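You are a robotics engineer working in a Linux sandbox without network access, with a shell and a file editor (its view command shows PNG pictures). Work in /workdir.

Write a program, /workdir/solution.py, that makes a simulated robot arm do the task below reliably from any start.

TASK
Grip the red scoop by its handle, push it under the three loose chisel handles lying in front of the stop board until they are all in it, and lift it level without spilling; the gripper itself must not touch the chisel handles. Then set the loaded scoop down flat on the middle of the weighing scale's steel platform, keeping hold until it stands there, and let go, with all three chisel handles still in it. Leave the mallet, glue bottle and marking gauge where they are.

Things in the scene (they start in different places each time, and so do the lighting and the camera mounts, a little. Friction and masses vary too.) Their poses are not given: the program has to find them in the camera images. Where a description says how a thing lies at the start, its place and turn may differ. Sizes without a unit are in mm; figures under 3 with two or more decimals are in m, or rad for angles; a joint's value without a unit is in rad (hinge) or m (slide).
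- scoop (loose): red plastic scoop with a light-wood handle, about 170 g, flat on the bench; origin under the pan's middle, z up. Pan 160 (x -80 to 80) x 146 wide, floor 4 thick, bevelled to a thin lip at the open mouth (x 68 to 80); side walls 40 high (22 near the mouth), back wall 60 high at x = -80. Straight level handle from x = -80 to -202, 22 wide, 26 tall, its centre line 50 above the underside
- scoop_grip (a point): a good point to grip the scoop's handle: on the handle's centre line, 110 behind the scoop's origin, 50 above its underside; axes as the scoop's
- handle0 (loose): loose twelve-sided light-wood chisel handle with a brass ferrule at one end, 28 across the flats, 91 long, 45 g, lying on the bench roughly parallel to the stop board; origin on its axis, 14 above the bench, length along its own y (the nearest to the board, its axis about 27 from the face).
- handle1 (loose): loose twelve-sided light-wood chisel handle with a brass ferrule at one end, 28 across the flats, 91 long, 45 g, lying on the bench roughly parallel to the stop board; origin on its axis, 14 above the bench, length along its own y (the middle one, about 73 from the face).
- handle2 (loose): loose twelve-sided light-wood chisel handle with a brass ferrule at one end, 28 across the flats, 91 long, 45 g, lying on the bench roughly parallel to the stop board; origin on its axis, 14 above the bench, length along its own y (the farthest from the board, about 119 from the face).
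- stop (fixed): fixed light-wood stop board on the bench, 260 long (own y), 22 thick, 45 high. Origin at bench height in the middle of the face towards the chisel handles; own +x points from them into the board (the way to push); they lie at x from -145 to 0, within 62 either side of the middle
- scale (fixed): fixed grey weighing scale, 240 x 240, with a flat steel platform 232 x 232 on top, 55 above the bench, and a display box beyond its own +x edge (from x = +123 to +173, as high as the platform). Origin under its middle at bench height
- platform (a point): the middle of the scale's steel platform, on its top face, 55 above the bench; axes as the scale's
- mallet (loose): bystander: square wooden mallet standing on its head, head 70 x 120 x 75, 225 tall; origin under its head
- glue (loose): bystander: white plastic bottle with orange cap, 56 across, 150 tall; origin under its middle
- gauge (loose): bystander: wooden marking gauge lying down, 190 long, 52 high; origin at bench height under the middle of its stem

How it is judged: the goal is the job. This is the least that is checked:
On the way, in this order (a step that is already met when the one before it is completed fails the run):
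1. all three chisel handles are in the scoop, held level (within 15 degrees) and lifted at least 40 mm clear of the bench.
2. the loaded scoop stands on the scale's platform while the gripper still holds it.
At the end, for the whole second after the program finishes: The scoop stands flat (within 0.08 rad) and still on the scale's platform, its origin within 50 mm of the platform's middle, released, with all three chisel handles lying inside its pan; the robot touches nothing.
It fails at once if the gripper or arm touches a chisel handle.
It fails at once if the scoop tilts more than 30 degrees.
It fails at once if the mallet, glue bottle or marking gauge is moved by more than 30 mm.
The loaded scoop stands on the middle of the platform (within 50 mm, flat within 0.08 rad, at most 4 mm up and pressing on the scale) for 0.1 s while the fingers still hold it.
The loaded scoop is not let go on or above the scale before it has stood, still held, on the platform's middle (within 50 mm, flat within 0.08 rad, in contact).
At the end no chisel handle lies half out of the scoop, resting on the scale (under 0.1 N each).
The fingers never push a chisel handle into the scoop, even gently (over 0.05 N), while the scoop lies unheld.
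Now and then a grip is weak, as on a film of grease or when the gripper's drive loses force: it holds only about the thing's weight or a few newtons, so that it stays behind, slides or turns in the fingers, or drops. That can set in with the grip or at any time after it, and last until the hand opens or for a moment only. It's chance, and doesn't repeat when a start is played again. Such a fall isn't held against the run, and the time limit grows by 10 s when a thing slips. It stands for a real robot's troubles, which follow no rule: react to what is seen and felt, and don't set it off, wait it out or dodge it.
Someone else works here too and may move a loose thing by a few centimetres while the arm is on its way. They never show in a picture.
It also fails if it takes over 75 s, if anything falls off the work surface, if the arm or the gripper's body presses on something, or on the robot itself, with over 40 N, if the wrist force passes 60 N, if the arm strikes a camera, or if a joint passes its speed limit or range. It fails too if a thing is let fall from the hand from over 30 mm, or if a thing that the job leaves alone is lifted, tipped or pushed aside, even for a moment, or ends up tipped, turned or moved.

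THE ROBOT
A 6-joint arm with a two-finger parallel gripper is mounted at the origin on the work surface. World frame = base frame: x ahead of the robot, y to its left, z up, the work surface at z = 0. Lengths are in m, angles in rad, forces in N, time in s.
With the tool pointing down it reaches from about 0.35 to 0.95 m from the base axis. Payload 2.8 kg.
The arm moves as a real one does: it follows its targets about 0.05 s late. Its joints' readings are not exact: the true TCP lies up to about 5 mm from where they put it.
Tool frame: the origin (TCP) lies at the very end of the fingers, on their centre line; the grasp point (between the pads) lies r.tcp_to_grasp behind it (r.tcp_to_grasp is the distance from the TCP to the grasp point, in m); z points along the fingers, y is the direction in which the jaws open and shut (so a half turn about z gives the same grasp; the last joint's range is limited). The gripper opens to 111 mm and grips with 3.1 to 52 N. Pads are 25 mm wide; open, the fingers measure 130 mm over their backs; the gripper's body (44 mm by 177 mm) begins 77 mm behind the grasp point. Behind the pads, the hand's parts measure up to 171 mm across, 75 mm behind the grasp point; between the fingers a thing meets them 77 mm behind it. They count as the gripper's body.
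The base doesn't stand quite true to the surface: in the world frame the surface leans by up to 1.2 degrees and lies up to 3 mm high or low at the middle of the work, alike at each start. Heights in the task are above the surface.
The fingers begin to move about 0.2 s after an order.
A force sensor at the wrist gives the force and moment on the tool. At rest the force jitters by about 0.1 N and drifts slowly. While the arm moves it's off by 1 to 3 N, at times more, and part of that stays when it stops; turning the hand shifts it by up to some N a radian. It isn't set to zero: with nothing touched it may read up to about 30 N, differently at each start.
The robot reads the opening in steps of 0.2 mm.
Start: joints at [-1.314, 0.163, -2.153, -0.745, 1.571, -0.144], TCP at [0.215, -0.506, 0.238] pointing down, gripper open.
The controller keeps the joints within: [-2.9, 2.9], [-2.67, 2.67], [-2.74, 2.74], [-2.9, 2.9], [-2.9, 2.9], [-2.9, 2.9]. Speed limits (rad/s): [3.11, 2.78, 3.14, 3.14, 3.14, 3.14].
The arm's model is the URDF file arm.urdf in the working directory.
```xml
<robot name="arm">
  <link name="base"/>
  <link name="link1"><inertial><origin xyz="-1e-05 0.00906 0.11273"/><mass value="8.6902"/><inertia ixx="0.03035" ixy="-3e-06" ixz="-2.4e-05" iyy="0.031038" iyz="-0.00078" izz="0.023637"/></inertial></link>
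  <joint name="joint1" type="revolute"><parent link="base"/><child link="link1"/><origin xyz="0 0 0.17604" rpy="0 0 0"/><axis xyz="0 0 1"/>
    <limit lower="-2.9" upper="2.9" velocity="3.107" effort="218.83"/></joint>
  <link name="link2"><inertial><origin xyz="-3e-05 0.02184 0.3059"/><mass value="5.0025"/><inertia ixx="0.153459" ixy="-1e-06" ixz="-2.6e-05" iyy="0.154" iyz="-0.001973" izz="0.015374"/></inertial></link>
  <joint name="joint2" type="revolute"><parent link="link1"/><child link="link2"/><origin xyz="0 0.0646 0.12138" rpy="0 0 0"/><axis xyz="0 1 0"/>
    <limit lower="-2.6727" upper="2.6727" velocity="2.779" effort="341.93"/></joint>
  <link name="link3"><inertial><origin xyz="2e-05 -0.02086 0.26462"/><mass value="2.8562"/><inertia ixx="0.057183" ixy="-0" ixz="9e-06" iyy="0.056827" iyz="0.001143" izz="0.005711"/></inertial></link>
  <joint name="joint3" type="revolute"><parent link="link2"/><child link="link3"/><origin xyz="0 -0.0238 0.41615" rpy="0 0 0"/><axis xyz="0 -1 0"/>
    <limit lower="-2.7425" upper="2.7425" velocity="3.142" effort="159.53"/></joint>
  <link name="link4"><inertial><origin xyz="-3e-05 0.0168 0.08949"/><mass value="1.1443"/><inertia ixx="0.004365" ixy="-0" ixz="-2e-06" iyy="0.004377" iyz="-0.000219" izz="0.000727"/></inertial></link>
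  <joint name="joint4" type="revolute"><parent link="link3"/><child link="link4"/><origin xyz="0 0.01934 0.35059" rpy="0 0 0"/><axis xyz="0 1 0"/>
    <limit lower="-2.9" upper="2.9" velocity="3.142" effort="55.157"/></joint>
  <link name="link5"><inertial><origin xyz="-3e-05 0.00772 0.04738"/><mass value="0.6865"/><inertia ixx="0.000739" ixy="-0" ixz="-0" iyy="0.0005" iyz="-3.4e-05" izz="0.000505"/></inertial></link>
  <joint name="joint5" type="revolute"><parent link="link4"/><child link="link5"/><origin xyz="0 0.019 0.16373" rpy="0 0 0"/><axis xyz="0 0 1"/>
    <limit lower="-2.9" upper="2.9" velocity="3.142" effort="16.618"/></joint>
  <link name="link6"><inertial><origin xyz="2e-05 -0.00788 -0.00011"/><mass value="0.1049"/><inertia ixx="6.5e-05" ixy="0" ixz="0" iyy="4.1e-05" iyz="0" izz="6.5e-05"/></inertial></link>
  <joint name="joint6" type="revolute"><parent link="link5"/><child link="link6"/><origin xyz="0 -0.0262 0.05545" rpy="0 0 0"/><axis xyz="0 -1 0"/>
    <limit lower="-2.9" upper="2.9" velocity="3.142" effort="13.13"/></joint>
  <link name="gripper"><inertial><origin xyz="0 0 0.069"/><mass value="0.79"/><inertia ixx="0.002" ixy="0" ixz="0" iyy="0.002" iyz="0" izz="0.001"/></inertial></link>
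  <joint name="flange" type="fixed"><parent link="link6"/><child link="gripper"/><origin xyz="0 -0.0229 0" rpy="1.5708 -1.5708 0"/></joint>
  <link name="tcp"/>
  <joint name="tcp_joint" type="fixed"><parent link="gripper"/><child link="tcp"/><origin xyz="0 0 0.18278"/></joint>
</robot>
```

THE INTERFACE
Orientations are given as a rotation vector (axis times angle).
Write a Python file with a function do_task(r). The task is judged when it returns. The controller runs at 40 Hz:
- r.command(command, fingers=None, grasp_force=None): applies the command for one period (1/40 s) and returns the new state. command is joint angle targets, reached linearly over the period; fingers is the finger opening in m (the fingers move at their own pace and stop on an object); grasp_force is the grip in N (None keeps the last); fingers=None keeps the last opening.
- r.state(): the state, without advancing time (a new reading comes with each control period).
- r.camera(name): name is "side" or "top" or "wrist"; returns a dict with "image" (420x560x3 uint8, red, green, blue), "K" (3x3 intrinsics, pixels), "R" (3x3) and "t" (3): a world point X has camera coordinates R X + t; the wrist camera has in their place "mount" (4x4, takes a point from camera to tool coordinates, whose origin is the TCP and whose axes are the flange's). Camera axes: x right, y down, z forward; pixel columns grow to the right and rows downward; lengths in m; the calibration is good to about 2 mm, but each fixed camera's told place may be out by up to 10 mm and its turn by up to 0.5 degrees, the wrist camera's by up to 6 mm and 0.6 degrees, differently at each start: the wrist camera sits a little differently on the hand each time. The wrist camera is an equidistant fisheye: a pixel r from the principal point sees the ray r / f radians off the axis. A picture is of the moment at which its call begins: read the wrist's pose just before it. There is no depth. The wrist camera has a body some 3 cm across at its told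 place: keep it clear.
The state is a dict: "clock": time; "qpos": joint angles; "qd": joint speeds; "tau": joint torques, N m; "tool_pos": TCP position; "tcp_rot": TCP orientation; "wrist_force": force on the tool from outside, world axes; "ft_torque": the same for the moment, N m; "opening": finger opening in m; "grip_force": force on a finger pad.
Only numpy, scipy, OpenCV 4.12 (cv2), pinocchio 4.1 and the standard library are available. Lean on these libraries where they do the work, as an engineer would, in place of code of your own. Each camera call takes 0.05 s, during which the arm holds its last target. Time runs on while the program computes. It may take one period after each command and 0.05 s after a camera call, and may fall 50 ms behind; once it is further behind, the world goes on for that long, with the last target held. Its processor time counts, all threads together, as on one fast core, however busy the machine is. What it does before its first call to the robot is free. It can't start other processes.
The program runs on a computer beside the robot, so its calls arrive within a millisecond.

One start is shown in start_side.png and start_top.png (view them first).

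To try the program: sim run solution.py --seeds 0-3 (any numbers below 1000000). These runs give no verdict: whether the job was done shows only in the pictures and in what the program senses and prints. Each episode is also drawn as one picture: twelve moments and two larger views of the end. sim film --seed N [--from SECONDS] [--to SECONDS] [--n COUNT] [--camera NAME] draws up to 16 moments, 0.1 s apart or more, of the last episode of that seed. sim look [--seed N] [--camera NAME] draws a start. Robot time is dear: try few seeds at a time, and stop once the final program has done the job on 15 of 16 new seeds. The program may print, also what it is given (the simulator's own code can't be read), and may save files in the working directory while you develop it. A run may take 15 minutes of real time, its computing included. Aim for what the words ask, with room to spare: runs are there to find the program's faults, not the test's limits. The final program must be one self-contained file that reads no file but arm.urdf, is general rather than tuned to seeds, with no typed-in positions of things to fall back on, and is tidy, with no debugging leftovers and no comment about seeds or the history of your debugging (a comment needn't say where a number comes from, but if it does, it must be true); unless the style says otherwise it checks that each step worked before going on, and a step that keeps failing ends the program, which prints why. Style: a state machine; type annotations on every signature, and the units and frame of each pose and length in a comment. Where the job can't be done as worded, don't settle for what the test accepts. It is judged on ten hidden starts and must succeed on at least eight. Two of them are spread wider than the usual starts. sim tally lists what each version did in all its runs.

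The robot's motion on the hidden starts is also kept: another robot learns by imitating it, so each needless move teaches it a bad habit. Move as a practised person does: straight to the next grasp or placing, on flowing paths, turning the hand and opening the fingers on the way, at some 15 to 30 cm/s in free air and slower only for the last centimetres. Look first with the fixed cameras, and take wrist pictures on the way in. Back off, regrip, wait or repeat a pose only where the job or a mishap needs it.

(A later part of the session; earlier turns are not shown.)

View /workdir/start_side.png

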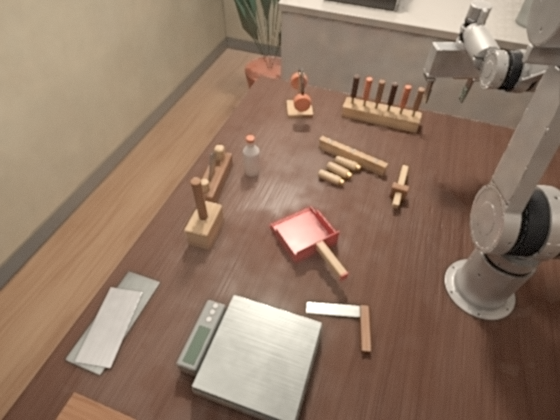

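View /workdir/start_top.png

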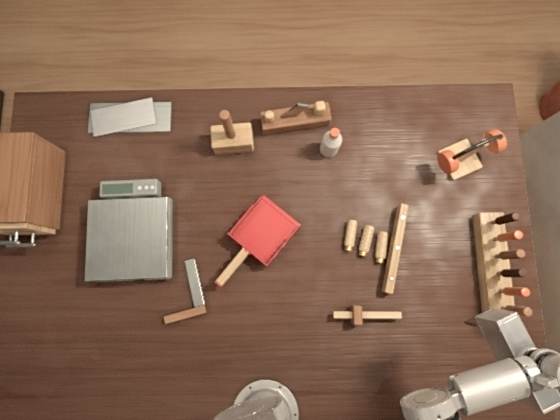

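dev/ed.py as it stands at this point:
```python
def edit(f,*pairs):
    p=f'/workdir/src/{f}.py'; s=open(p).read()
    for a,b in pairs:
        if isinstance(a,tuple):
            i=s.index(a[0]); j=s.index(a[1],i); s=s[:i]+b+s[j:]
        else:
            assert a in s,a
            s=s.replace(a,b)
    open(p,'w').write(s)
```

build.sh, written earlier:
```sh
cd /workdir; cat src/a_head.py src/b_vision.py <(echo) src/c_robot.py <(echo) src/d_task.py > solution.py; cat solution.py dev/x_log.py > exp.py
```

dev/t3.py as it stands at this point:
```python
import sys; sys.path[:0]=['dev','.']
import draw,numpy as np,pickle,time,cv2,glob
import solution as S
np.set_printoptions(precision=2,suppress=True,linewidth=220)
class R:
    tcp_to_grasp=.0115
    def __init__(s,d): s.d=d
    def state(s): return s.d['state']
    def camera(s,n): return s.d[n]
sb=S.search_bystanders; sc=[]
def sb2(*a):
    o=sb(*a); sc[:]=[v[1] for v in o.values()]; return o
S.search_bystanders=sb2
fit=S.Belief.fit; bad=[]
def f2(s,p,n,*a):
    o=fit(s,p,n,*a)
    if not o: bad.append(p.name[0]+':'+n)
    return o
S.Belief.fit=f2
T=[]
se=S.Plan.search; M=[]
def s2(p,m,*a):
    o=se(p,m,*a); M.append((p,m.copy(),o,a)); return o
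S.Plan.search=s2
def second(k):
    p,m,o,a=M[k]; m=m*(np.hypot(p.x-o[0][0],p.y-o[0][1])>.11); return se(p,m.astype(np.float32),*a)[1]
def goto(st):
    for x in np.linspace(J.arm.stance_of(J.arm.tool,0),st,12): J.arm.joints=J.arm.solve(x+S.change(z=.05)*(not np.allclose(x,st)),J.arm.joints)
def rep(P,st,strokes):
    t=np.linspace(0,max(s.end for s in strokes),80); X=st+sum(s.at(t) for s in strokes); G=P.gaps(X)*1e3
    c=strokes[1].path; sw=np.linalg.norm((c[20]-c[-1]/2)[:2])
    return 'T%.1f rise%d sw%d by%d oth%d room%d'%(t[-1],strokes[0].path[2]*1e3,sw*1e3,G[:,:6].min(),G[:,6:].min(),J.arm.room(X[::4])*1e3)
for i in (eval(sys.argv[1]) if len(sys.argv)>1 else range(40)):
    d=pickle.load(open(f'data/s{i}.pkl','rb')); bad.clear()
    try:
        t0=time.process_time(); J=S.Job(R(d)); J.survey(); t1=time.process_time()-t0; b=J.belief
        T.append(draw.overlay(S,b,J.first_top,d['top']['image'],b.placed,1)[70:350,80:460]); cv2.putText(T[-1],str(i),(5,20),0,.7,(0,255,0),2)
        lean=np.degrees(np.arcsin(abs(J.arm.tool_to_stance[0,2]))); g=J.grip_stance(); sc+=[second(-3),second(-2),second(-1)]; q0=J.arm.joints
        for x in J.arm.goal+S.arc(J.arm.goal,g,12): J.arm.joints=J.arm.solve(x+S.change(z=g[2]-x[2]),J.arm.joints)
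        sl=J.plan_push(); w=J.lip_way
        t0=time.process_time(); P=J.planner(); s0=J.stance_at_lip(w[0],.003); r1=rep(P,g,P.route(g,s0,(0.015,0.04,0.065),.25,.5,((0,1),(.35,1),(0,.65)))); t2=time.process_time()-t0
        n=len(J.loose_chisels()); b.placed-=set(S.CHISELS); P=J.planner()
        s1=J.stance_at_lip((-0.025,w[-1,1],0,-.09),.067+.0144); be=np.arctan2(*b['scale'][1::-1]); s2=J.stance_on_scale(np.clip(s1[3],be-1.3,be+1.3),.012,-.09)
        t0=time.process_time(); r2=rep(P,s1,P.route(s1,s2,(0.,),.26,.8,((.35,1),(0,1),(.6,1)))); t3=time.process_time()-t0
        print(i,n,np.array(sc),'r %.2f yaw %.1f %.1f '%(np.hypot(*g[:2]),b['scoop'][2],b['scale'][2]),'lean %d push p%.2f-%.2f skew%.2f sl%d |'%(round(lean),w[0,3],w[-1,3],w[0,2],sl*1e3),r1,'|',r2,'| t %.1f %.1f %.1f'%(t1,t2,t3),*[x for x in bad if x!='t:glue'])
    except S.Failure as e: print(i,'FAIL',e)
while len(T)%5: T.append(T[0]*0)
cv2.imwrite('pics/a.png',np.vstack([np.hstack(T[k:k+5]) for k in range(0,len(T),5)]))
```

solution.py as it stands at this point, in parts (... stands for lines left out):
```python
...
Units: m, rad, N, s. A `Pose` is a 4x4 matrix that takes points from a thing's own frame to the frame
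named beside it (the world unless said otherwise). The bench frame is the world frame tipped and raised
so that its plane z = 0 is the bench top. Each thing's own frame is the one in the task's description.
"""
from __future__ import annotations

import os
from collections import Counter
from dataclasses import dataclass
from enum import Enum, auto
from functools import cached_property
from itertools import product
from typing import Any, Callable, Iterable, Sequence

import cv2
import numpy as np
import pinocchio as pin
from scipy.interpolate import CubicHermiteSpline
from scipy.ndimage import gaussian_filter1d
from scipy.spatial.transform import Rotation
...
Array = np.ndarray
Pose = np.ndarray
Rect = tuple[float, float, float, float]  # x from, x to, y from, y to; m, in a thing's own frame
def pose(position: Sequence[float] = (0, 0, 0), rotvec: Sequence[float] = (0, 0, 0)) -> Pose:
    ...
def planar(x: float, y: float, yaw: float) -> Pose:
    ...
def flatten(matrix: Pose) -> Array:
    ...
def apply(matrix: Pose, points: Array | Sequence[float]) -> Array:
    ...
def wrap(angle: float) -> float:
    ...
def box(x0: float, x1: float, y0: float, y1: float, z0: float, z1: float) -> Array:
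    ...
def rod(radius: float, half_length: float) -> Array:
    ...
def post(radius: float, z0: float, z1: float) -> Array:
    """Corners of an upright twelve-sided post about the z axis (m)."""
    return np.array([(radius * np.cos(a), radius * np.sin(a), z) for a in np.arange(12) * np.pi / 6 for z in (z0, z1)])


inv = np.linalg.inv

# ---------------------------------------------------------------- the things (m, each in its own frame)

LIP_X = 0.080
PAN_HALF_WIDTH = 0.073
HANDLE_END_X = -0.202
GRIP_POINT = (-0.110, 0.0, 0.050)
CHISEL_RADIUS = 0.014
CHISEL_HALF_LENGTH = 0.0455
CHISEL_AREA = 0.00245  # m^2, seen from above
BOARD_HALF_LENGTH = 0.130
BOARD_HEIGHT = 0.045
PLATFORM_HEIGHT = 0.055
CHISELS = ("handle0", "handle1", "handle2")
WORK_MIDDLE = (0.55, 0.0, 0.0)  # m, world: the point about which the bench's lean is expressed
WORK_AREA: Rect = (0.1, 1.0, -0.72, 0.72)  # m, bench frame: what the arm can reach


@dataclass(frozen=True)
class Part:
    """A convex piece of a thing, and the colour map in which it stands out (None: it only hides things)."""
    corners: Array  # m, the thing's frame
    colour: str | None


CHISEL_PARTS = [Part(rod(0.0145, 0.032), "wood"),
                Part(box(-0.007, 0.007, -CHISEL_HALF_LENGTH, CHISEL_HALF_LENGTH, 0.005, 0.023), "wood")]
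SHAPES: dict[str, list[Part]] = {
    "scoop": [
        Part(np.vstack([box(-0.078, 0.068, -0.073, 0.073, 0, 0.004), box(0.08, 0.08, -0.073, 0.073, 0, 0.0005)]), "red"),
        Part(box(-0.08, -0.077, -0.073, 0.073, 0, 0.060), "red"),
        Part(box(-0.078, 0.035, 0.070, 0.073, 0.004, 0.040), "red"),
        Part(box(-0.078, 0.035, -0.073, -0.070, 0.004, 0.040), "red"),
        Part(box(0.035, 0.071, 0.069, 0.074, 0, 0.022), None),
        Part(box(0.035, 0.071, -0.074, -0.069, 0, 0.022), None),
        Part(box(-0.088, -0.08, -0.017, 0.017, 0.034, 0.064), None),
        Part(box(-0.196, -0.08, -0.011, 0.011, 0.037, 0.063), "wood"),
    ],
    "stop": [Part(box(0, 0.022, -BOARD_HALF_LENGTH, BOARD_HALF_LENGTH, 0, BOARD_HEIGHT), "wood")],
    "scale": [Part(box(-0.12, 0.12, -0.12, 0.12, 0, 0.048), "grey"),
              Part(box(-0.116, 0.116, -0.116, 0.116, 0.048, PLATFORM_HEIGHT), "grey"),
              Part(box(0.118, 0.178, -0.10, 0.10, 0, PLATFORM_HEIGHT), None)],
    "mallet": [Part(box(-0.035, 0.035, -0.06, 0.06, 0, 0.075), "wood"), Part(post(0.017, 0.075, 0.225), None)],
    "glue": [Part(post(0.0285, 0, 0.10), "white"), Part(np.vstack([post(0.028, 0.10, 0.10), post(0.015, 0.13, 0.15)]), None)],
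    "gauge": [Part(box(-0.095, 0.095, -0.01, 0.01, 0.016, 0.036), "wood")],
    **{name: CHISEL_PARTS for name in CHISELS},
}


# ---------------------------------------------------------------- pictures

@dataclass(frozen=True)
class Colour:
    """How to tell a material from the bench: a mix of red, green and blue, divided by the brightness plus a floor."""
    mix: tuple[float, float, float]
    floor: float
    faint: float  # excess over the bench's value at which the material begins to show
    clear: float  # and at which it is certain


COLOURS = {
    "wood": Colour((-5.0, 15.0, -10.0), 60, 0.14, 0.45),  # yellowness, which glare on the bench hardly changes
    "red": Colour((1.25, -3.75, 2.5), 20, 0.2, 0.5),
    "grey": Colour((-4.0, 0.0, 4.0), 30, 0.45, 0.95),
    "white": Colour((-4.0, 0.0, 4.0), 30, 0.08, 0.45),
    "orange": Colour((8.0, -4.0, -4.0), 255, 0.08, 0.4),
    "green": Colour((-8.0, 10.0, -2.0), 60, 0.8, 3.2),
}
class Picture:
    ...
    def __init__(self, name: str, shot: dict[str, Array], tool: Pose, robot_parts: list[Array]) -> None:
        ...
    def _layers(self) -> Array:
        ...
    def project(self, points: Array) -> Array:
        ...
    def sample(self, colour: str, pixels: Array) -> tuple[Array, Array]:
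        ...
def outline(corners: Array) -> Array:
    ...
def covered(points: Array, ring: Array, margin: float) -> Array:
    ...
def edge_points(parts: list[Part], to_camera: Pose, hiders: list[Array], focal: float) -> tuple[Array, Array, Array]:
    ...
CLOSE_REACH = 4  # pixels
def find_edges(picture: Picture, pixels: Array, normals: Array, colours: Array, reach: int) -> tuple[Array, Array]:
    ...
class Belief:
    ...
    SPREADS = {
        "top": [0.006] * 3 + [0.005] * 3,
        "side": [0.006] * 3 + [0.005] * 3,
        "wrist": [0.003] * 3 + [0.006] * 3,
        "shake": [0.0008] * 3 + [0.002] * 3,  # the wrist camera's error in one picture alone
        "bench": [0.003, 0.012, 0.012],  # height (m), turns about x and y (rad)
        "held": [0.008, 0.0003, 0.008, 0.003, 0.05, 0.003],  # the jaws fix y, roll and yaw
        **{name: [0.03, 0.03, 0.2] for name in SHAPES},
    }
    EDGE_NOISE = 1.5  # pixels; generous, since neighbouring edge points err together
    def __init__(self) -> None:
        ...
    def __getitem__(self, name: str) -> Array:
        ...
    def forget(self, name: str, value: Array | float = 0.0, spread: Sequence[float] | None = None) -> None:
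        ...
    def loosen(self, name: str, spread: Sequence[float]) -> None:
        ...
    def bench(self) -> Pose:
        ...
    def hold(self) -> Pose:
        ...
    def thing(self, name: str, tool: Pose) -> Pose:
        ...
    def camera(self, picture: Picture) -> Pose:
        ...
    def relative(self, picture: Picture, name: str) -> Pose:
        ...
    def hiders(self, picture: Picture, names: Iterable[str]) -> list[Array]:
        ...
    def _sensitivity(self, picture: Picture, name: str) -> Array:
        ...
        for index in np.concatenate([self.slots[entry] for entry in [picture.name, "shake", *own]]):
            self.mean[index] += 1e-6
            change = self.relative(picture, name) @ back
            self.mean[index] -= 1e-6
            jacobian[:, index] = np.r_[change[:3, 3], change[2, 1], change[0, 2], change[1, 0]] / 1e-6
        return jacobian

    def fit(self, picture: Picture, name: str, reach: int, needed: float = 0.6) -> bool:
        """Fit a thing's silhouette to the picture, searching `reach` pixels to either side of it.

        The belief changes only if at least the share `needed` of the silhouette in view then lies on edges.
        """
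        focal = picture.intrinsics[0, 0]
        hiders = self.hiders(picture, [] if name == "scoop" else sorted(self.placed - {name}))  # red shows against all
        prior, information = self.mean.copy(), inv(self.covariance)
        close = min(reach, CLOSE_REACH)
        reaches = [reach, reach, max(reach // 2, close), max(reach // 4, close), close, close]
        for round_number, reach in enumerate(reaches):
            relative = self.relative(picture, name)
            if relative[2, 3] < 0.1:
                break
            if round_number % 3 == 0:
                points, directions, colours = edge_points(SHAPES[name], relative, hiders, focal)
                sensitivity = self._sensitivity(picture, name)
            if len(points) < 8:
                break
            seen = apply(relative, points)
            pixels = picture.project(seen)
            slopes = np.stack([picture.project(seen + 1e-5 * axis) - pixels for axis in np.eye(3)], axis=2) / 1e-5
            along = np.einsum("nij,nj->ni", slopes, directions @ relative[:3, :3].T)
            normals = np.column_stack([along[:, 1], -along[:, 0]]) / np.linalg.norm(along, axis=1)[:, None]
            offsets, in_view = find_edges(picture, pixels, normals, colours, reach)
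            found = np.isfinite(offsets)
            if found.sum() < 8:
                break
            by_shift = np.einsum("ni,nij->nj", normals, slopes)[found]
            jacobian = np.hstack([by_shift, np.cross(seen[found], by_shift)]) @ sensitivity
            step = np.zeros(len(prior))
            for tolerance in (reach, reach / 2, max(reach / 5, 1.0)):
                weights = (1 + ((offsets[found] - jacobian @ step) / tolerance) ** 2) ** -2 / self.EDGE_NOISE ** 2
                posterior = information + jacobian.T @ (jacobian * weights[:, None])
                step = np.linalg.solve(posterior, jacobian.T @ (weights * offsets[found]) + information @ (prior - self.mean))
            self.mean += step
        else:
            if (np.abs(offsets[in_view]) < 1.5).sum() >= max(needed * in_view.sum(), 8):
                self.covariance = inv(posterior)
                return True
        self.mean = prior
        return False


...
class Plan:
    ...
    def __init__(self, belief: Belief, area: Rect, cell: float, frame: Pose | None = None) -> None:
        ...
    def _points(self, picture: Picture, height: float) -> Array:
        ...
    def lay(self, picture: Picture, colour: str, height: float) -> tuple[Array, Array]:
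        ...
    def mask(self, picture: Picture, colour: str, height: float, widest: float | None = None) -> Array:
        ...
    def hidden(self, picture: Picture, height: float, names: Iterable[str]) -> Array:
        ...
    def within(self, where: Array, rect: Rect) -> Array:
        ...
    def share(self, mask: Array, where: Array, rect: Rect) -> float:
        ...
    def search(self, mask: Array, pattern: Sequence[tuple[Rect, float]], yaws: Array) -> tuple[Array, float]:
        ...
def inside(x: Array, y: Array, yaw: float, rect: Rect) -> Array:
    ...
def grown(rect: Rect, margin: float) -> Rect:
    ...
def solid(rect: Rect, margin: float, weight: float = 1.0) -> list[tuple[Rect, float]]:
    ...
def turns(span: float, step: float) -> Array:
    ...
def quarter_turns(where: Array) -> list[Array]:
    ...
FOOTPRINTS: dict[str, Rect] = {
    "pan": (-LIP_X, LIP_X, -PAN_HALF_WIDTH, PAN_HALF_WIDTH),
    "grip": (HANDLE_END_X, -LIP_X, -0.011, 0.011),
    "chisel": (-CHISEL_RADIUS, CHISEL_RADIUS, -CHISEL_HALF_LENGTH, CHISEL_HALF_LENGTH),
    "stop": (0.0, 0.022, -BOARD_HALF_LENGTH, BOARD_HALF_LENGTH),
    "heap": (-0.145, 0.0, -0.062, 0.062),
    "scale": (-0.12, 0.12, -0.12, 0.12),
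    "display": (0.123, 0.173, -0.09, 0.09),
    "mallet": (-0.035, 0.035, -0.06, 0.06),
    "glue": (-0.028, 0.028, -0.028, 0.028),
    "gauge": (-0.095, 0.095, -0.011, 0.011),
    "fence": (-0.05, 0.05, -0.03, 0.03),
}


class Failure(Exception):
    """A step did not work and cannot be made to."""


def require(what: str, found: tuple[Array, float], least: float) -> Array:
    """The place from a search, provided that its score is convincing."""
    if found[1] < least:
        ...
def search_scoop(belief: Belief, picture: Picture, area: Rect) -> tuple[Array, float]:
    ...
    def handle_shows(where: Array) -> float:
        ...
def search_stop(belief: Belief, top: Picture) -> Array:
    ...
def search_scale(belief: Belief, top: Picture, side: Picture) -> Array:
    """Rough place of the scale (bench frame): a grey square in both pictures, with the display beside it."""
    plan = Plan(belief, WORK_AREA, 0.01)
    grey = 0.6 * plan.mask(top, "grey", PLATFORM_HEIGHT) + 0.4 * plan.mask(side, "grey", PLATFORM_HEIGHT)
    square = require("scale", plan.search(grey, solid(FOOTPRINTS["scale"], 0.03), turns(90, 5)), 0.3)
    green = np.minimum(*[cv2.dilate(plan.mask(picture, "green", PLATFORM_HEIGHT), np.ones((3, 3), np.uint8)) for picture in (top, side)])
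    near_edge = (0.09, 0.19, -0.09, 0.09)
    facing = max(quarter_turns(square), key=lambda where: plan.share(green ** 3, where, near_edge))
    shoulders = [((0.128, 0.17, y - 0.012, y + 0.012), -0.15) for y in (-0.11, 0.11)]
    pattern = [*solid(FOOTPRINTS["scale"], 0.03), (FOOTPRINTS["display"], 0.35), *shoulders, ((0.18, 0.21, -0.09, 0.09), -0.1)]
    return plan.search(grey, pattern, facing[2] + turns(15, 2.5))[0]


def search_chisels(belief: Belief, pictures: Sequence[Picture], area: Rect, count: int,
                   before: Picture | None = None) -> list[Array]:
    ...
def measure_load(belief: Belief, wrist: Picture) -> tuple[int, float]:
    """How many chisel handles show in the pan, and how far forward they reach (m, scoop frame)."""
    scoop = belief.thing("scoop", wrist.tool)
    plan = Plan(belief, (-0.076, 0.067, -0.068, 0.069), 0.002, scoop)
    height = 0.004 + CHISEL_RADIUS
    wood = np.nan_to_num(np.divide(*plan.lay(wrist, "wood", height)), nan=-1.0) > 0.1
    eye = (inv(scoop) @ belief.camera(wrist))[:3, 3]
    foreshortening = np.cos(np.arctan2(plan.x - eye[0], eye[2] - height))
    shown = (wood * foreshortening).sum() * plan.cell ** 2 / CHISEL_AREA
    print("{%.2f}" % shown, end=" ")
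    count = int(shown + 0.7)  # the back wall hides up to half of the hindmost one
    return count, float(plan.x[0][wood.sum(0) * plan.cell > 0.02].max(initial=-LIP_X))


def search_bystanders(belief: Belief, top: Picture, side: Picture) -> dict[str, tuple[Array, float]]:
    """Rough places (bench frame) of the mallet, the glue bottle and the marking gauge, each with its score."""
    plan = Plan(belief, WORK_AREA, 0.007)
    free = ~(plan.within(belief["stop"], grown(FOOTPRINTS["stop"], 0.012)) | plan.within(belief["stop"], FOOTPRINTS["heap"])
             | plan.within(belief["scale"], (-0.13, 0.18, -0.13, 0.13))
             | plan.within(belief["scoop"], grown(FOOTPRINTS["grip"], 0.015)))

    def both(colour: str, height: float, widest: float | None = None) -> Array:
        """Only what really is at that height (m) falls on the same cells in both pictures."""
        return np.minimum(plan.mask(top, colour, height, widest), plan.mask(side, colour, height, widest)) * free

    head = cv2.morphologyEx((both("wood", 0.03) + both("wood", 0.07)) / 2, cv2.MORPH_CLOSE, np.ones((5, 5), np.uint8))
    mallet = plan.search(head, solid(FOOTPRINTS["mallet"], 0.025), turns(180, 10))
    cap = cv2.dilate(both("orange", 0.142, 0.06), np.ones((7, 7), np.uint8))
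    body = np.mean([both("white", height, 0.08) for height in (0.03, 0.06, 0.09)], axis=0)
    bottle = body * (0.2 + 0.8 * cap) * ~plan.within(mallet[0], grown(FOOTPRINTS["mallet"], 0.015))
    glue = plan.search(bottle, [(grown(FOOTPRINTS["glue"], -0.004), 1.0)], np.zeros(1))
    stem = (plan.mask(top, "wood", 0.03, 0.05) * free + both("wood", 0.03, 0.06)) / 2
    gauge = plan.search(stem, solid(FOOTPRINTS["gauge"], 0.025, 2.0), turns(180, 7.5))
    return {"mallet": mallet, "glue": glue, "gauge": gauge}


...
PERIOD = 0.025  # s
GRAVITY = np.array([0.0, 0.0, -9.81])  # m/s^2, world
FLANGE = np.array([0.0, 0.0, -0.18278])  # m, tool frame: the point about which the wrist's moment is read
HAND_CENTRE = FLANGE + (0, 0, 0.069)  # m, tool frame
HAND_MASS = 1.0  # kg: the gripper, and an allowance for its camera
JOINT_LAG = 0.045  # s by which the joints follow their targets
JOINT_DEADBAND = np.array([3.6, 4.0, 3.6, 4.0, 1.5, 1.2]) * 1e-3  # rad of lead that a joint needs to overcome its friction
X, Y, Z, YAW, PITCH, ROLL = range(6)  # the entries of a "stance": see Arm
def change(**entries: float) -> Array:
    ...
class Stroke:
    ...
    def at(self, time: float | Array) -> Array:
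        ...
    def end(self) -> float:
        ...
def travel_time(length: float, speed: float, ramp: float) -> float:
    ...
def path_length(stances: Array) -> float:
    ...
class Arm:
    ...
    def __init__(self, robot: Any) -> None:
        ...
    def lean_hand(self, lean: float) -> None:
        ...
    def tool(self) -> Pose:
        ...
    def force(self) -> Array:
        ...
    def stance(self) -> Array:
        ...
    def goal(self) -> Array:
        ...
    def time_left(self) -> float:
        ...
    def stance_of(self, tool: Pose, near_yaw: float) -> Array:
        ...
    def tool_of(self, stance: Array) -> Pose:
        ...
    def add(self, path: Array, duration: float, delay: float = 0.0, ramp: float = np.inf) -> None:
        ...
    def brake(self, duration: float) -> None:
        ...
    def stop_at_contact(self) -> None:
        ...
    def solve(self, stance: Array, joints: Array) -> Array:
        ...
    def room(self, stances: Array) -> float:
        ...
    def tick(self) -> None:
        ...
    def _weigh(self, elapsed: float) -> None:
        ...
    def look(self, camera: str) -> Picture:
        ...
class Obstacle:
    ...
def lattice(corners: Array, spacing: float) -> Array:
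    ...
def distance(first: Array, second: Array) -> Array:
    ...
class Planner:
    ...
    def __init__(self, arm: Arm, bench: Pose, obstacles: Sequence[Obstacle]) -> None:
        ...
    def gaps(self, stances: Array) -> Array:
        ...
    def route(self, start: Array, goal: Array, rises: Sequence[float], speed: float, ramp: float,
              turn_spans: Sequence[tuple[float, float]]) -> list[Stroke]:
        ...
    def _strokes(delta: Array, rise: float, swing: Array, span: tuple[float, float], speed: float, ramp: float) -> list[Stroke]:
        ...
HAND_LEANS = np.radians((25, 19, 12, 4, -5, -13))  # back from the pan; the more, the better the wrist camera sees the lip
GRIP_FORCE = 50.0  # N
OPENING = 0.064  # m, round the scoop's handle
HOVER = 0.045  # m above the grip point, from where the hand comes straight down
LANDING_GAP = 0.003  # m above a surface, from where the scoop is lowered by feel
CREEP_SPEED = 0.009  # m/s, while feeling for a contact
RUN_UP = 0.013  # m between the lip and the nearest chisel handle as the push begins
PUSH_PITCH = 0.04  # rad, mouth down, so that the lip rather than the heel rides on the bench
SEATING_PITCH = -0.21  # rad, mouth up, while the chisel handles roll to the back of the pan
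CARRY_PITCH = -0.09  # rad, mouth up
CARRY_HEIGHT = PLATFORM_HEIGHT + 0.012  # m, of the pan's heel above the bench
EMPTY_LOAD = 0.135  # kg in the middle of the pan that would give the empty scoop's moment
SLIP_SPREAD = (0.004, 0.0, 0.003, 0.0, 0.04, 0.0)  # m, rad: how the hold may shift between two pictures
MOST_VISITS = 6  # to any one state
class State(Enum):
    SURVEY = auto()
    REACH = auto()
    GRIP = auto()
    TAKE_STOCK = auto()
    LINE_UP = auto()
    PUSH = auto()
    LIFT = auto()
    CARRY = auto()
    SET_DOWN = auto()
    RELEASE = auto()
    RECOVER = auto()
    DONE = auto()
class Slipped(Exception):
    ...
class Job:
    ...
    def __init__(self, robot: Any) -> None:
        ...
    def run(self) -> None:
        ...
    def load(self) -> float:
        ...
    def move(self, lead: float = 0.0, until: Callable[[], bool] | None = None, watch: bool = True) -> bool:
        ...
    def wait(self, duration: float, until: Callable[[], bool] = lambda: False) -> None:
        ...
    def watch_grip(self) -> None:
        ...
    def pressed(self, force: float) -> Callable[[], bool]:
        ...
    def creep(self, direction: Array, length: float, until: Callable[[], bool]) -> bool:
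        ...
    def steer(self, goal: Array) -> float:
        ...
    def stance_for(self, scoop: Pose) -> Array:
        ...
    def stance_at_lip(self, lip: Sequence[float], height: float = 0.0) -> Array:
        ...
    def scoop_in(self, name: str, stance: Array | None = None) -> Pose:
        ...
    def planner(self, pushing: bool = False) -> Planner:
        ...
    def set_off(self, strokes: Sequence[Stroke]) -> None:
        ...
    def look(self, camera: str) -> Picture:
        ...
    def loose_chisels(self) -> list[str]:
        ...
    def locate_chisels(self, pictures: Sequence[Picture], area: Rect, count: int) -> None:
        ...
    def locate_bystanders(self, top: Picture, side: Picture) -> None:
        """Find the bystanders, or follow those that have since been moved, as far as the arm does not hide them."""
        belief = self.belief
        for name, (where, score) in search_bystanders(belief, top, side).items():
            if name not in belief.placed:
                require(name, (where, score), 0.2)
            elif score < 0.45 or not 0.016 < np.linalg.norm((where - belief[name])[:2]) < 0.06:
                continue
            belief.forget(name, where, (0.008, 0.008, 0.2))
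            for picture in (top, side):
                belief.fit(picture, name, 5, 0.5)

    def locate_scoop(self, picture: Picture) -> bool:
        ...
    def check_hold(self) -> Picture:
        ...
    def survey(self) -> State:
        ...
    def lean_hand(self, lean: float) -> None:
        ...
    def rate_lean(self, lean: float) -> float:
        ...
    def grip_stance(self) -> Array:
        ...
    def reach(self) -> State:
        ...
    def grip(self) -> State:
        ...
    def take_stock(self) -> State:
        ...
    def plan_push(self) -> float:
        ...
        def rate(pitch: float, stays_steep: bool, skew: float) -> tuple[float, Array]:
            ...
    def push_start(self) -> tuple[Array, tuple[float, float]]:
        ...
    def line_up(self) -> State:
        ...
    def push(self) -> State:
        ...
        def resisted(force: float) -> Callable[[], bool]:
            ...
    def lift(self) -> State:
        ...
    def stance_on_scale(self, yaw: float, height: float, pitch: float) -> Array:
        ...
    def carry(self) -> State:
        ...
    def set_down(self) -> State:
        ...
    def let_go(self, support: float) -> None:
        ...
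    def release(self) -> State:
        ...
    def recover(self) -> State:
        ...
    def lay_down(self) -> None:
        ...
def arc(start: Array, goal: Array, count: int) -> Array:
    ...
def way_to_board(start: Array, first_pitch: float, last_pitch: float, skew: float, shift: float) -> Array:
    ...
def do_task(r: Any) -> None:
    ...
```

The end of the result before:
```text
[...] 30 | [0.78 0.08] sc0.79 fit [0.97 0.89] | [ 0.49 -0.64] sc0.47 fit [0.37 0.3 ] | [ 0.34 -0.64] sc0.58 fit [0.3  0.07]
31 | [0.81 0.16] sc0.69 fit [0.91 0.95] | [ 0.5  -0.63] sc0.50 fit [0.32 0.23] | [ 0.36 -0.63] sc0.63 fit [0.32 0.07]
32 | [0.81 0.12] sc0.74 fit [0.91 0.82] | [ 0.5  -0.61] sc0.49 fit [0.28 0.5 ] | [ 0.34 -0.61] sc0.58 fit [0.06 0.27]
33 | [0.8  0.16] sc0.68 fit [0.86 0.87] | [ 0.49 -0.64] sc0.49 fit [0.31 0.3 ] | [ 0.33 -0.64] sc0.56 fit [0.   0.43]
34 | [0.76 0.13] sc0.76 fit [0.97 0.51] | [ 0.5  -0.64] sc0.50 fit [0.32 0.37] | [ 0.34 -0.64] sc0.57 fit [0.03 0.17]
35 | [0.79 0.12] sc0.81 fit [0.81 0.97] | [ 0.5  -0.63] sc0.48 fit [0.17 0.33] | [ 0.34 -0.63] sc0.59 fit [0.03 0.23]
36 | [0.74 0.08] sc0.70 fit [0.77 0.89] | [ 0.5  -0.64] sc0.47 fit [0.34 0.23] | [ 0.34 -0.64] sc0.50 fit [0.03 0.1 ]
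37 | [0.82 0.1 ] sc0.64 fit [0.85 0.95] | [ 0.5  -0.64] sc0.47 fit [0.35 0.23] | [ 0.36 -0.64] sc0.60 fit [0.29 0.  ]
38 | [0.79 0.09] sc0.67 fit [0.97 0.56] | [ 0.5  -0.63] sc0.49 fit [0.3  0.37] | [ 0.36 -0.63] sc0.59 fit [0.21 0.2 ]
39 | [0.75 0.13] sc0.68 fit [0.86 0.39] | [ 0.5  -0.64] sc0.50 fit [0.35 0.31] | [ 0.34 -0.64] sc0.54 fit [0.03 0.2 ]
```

```bash
cd /workdir; python - <<'E'
import sys; sys.path.insert(0,'dev')
from ed import edit
edit('a_head',('from collections import Counter\n','from collections import Counter\nfrom copy import deepcopy\n'))
edit('b_vision',
('''needed: float = 0.6) -> bool:''','''needed: float = 0.6) -> float:'''),
('''        The belief changes only if at least the share `needed` of the silhouette in view then lies on edges.
''','''        Returns the share of the silhouette in view that then lies on edges; if that is less than `needed`,
        returns 0 and leaves the belief as it was.
'''),
('''            if (np.abs(offsets[in_view]) < 1.5).sum() >= max(needed * in_view.sum(), 8):
                self.covariance = inv(posterior)
                return True
        self.mean = prior
        return False
''','''            on_edges = (np.abs(offsets[in_view]) < 1.5).sum()
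            if on_edges >= max(needed * in_view.sum(), 8):
                self.covariance = inv(posterior)
                return float(on_edges / in_view.sum())
        self.mean = prior
        return 0.0
'''),
('''    mallet = plan.search(head, solid(FOOTPRINTS["mallet"], 0.025), turns(180, 10))
''','''    for _ in range(4):  # other wooden things may look as like a mallet's head, but lack its edges
        mallet = plan.search(head, solid(FOOTPRINTS["mallet"], 0.025), turns(180, 10))
        trial = deepcopy(belief)
        trial.forget("mallet", mallet[0], ROUGH_SPREAD)
        candidates.append((trial.fit(top, "mallet", 5, 0.0) + trial.fit(side, "mallet", 5, 0.0), mallet))
        if candidates[-1][0] > 1.0:
            break
        head[plan.within(mallet[0], grown(FOOTPRINTS["mallet"], 0.01))] = 0
    mallet = max(candidates, key=lambda candidate: candidate[0])[1]
'''),
('''    for _ in range(4):  # other''','''    candidates = []
    for _ in range(4):  # other'''),
('''class Failure(Exception):''','''ROUGH_SPREAD = (0.008, 0.008, 0.2)  # m, m, rad: the error of a place that a search finds


class Failure(Exception):'''),
('''    grey = 0.6 * plan.mask(top, "grey", PLATFORM_HEIGHT) + 0.4 * plan.mask(side, "grey", PLATFORM_HEIGHT)
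''','''    above, aslant = (plan.mask(picture, "grey", PLATFORM_HEIGHT) for picture in (top, side))
    grey = np.where(plan.hidden(side, PLATFORM_HEIGHT, []), above, np.minimum(above, aslant))  # glare shows in one only
'''),
('''    green = np.minimum(*[cv2.dilate(plan.mask(picture, "green", PLATFORM_HEIGHT), np.ones((3, 3), np.uint8)) for picture in (top, side)])
    near_edge = (0.09, 0.19, -0.09, 0.09)
    facing = max(quarter_turns(square), key=lambda where: plan.share(green ** 3, where, near_edge))
''','''    green = sum(plan.mask(picture, "green", PLATFORM_HEIGHT, 0.06) for picture in (top, side))
    facing = max(quarter_turns(square), key=lambda where: plan.share(green + grey, where, FOOTPRINTS["display"]))
'''),
('60, 0.8, 3.2)','60, 0.2, 0.8)'),
('''    print("{%.2f}" % shown, end=" ")
''',''),
)
edit('d_task',('belief.forget(name, where, (0.008, 0.008, 0.2))','belief.forget(name, where, ROUGH_SPREAD)'))
s=open('dev/t3.py').read().replace("sc+=[second(-3),second(-2),second(-1)]","sc+=[second(-2),second(-1)]"); open('dev/t3.py','w').write(s)
E
bash dev/build.sh; OMP_NUM_THREADS=1 python dev/t3.py
```

```text
0 3 [0.77 0.92 0.63 0.16 0.15] r 0.55 yaw -0.7 0.2  lean 25 push p0.08-0.04 skew0.16 sl1 | T1.8 rise32 sw80 by15 oth13 room51 | T3.4 rise0 sw0 by48 oth11 room143 | t 1.1 0.4 0.0
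1 3 [0.72 0.87 0.58 0.05 0.23] r 0.47 yaw -0.8 0.4  lean 25 push p0.04-0.04 skew0.00 sl6 | T0.9 rise25 sw0 by55 oth13 room25 | T2.7 rise0 sw80 by20 oth11 room24 | t 1.0 0.0 0.2 s:scoop
2 3 [0.66 0.89 0.68 0.18 0.29] r 0.59 yaw -0.9 0.3  lean 25 push p0.04-0.04 skew0.00 sl11 | T2.0 rise25 sw0 by26 oth13 room72 | T2.8 rise0 sw0 by24 oth11 room137 | t 1.0 0.0 0.0
3 3 [0.72 0.85 0.69 0.15 0.29] r 0.51 yaw -0.8 0.1  lean 25 push p0.04-0.04 skew0.00 sl47 | T1.4 rise25 sw24 by95 oth9 room56 | T2.7 rise0 sw0 by56 oth11 room82 | t 1.0 0.1 0.0
4 3 [0.85 0.92 0.71 0.11 0.21] r 0.51 yaw -0.5 0.0  lean 25 push p0.20-0.20 skew-0.24 sl0 | T3.1 rise80 sw50 by15 oth17 room40 | T3.0 rise0 sw49 by32 oth11 room172 | t 1.4 0.6 0.1
5 3 [0.69 0.91 0.61 0.13 0.27] r 0.46 yaw -1.0 0.0  lean 25 push p0.04-0.04 skew0.00 sl29 | T1.7 rise23 sw0 by43 oth9 room24 | T2.7 rise1 sw0 by37 oth12 room177 | t 1.2 0.0 0.0
6 3 [0.78 0.85 0.72 0.07 0.18] r 0.56 yaw -0.7 0.2  lean 25 push p0.04-0.04 skew0.00 sl46 | T2.2 rise26 sw0 by25 oth13 room57 | T3.0 rise0 sw0 by44 oth11 room144 | t 1.2 0.0 0.0 s:glue
7 3 [0.81 0.88 0.69 0.16 0.34] r 0.59 yaw -0.2 0.0  lean 19 push p0.20-0.20 skew0.00 sl-1 | T3.3 rise55 sw50 by12 oth13 room66 | T3.4 rise0 sw0 by25 oth11 room182 | t 2.0 0.4 0.0
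8 3 [0.68 0.41 0.7  0.13 0.27] r 0.44 yaw -0.5 0.1  lean 12 push p0.04-0.04 skew0.00 sl40 | T1.6 rise25 sw25 by75 oth13 room-5 | T2.7 rise0 sw0 by76 oth11 room25 | t 1.2 0.1 0.0 s:gauge
9 3 [0.52 0.92 0.62 0.19 0.25] r 0.58 yaw -0.4 0.4  lean 25 push p0.04-0.04 skew0.00 sl6 | T1.7 rise25 sw25 by20 oth8 room44 | T2.7 rise2 sw0 by19 oth12 room178 | t 1.1 0.1 0.0
10 3 [0.66 0.9  0.7  0.15 0.3 ] r 0.46 yaw -0.3 0.4  lean 25 push p0.04-0.04 skew0.00 sl25 | T2.6 rise25 sw0 by39 oth12 room11 | T2.9 rise0 sw0 by38 oth11 room160 | t 1.1 0.0 0.0
11 3 [0.71 0.9  0.68 0.28 0.48] r 0.60 yaw -0.5 0.2  lean 25 push p0.12-0.04 skew0.00 sl6 | T1.8 rise64 sw0 by102 oth12 room39 | T2.4 rise0 sw0 by124 oth11 room47 | t 1.1 0.1 0.0 s:scoop
12 3 [0.77 0.48 0.55 0.14 0.31] r 0.51 yaw -0.8 0.4  lean 25 push p0.04-0.04 skew0.00 sl58 | T1.2 rise26 sw0 by102 oth12 room65 | T2.8 rise0 sw0 by80 oth11 room96 | t 1.2 0.0 0.0 s:stop s:glue
13 3 [0.68 0.89 0.67 0.2  0.31] r 0.58 yaw -0.6 0.2  lean 25 push p0.04-0.04 skew0.00 sl12 | T1.8 rise25 sw50 by25 oth13 room50 | T3.1 rise0 sw0 by25 oth12 room177 | t 1.3 0.2 0.0
14 3 [0.62 0.66 0.57 0.09 0.24] r 0.63 yaw -0.7 0.2  lean 25 push p0.04-0.04 skew0.00 sl31 | T2.1 rise26 sw24 by31 oth13 room49 | T3.6 rise0 sw0 by47 oth11 room43 | t 1.2 0.1 0.0 s:mallet s:glue
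15 3 [0.71 0.63 0.73 0.15 0.29] r 0.52 yaw -0.2 0.4  lean 25 push p0.04-0.04 skew0.00 sl20 | T1.9 rise25 sw25 by25 oth8 room38 | T2.6 rise0 sw0 by82 oth11 room155 | t 1.3 0.1 0.0
16 3 [0.68 0.92 0.64 0.15 0.38] r 0.45 yaw -0.8 0.2  lean 25 push p0.08-0.04 skew0.08 sl2 | T1.8 rise33 sw24 by15 oth9 room3 | T3.3 rise0 sw24 by31 oth11 room172 | t 1.3 0.1 0.0
17 3 [0.71 0.87 0.62 0.05 0.3 ] r 0.49 yaw -0.9 0.2  lean 25 push p0.04-0.04 skew0.00 sl56 | T1.5 rise25 sw0 by71 oth13 room45 | T3.3 rise0 sw0 by70 oth11 room129 | t 0.7 0.0 0.0
18 3 [0.64 0.86 0.7  0.15 0.25] r 0.63 yaw -0.5 -0.0  lean 25 push p0.04-0.04 skew0.00 sl7 | T2.8 rise26 sw0 by28 oth13 room52 | T3.6 rise0 sw0 by71 oth11 room155 | t 0.7 0.0 0.0 s:glue
19 3 [0.73 0.65 0.65 0.2  0.27] r 0.60 yaw -0.3 0.2  lean 25 push p0.04-0.04 skew0.00 sl0 | T3.1 rise26 sw25 by26 oth13 room35 | T3.5 rise0 sw0 by40 oth11 room151 | t 1.0 0.1 0.0 s:glue
20 3 [0.7  0.88 0.61 0.1  0.33] r 0.49 yaw -0.9 0.1  lean 25 push p0.04-0.04 skew0.00 sl28 | T1.8 rise25 sw0 by34 oth11 room40 | T3.3 rise0 sw0 by38 oth11 room80 | t 0.9 0.0 0.0
21 3 [0.7  0.86 0.69 0.19 0.27] r 0.52 yaw -0.7 0.0  lean 25 push p0.04-0.04 skew0.00 sl52 | T1.7 rise25 sw0 by55 oth11 room59 | T3.2 rise3 sw0 by51 oth12 room135 | t 0.9 0.0 0.0
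22 3 [0.68 0.83 0.58 0.08 0.31] r 0.52 yaw -0.3 0.2  lean 25 push p0.04-0.04 skew0.00 sl41 | T1.4 rise25 sw25 by55 oth13 room-9 | T3.0 rise2 sw0 by56 oth12 room23 | t 0.8 0.0 0.0
23 3 [0.64 0.57 0.65 0.16 0.31] r 0.55 yaw -0.4 0.3  lean 25 push p0.04-0.04 skew0.00 sl25 | T2.1 rise49 sw0 by39 oth12 room42 | T2.9 rise0 sw0 by61 oth11 room94 | t 0.7 0.1 0.0 s:glue
24 3 [0.64 0.88 0.61 0.1  0.32] r 0.44 yaw -0.9 0.2  lean 25 push p0.16-0.16 skew0.08 sl-27 | T1.8 rise47 sw25 by-6 oth14 room-3 | T2.8 rise0 sw0 by-14 oth11 room177 | t 1.8 0.0 0.0
25 3 [0.61 0.39 0.66 0.15 0.28] r 0.61 yaw -0.7 0.2  lean 25 push p0.04-0.04 skew0.00 sl18 | T1.7 rise25 sw25 by29 oth12 room52 | T3.2 rise0 sw0 by31 oth11 room171 | t 0.7 0.0 0.0
26 3 [0.7  0.88 0.71 0.06 0.28] r 0.41 yaw -0.3 0.4  lean 5 push p0.04-0.04 skew0.00 sl23 | T1.9 rise25 sw0 by43 oth11 room10 | T3.0 rise0 sw0 by44 oth11 room141 | t 0.8 0.0 0.0
27 3 [0.77 0.66 0.69 0.16 0.26] r 0.50 yaw -0.6 0.1  lean 25 push p0.08-0.04 skew0.00 sl1 | T1.8 rise33 sw0 by103 oth11 room46 | T2.5 rise0 sw0 by97 oth11 room96 | t 0.7 0.0 0.0
28 3 [0.69 0.47 0.67 0.07 0.27] r 0.54 yaw -1.0 0.2  lean 12 push p0.20-0.20 skew0.40 sl0 | T2.1 rise56 sw0 by29 oth19 room101 | T3.8 rise0 sw0 by29 oth11 room152 | t 2.2 0.0 0.0
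29 3 [0.67 0.84 0.74 0.15 0.22] r 0.59 yaw -0.2 0.1  lean 25 push p0.04-0.04 skew0.00 sl49 | T2.3 rise25 sw25 by33 oth10 room36 | T3.0 rise0 sw0 by28 oth11 room110 | t 1.2 0.1 0.0 s:glue
30 3 [0.79 0.7  0.64 0.08 0.28] r 0.48 yaw -0.3 0.4  lean 25 push p0.04-0.04 skew0.00 sl60 | T1.9 rise27 sw0 by48 oth13 room22 | T3.7 rise0 sw0 by29 oth11 room98 | t 1.2 0.0 0.0
31 3 [0.69 0.9  0.68 0.2  0.38] r 0.43 yaw -0.3 0.2  lean 4 push p0.04-0.04 skew0.00 sl32 | T1.8 rise26 sw0 by50 oth10 room1 | T3.3 rise0 sw0 by56 oth11 room145 | t 1.0 0.0 0.0
32 3 [0.74 0.9  0.66 0.14 0.28] r 0.44 yaw -0.8 0.2  lean 25 push p0.04-0.04 skew0.00 sl70 | T1.7 rise25 sw0 by81 oth13 room2 | T3.1 rise1 sw0 by42 oth12 room98 | t 0.7 0.0 0.0
33 3 [0.67 0.91 0.64 0.1  0.23] r 0.61 yaw -0.6 0.1  lean 12 push p0.20-0.20 skew0.16 sl0 | T2.3 rise54 sw50 by18 oth19 room108 | T3.7 rise1 sw0 by32 oth12 room118 | t 1.2 0.2 0.0 s:scoop
34 3 [0.76 0.25 0.66 0.11 0.28] r 0.56 yaw -0.3 0.3  lean 25 push p0.04-0.04 skew0.00 sl37 | T2.1 rise49 sw0 by41 oth12 room36 | T2.9 rise0 sw0 by30 oth11 room95 | t 0.7 0.1 0.0 s:glue
35 3 [0.81 0.91 0.67 0.14 0.25] r 0.60 yaw -0.9 0.1  lean 25 push p0.04-0.04 skew0.00 sl32 | T1.2 rise25 sw0 by63 oth8 room77 | T2.7 rise0 sw0 by62 oth11 room74 | t 1.2 0.0 0.0
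36 3 [0.7  0.31 0.65 0.08 0.3 ] r 0.48 yaw -0.4 0.2  lean 25 push p0.04-0.04 skew0.00 sl26 | T1.9 rise25 sw25 by30 oth12 room23 | T3.1 rise0 sw0 by48 oth11 room155 | t 1.2 0.1 0.0
37 3 [0.64 0.91 0.61 0.18 0.39] r 0.58 yaw -0.8 0.4  lean 25 push p0.04-0.04 skew0.00 sl95 | T1.6 rise25 sw0 by38 oth12 room67 | T3.0 rise0 sw0 by118 oth11 room128 | t 1.2 0.0 0.0
38 3 [0.67 0.48 0.68 0.19 0.29] r 0.45 yaw -0.3 0.1  lean 25 push p0.04-0.04 skew0.00 sl23 | T1.6 rise25 sw25 by60 oth11 room5 | T2.6 rise0 sw0 by63 oth11 room42 | t 1.3 0.1 0.0
39 3 [0.67 0.85 0.62 0.16 0.31] r 0.43 yaw -0.9 0.2  lean 4 push p0.04-0.04 skew0.00 sl7 | T2.0 rise24 sw24 by20 oth12 room2 | T3.4 rise0 sw0 by35 oth11 room159 | t 1.0 0.0 0.0 s:scoop s:mallet
```

View /workdir/pics/a.png

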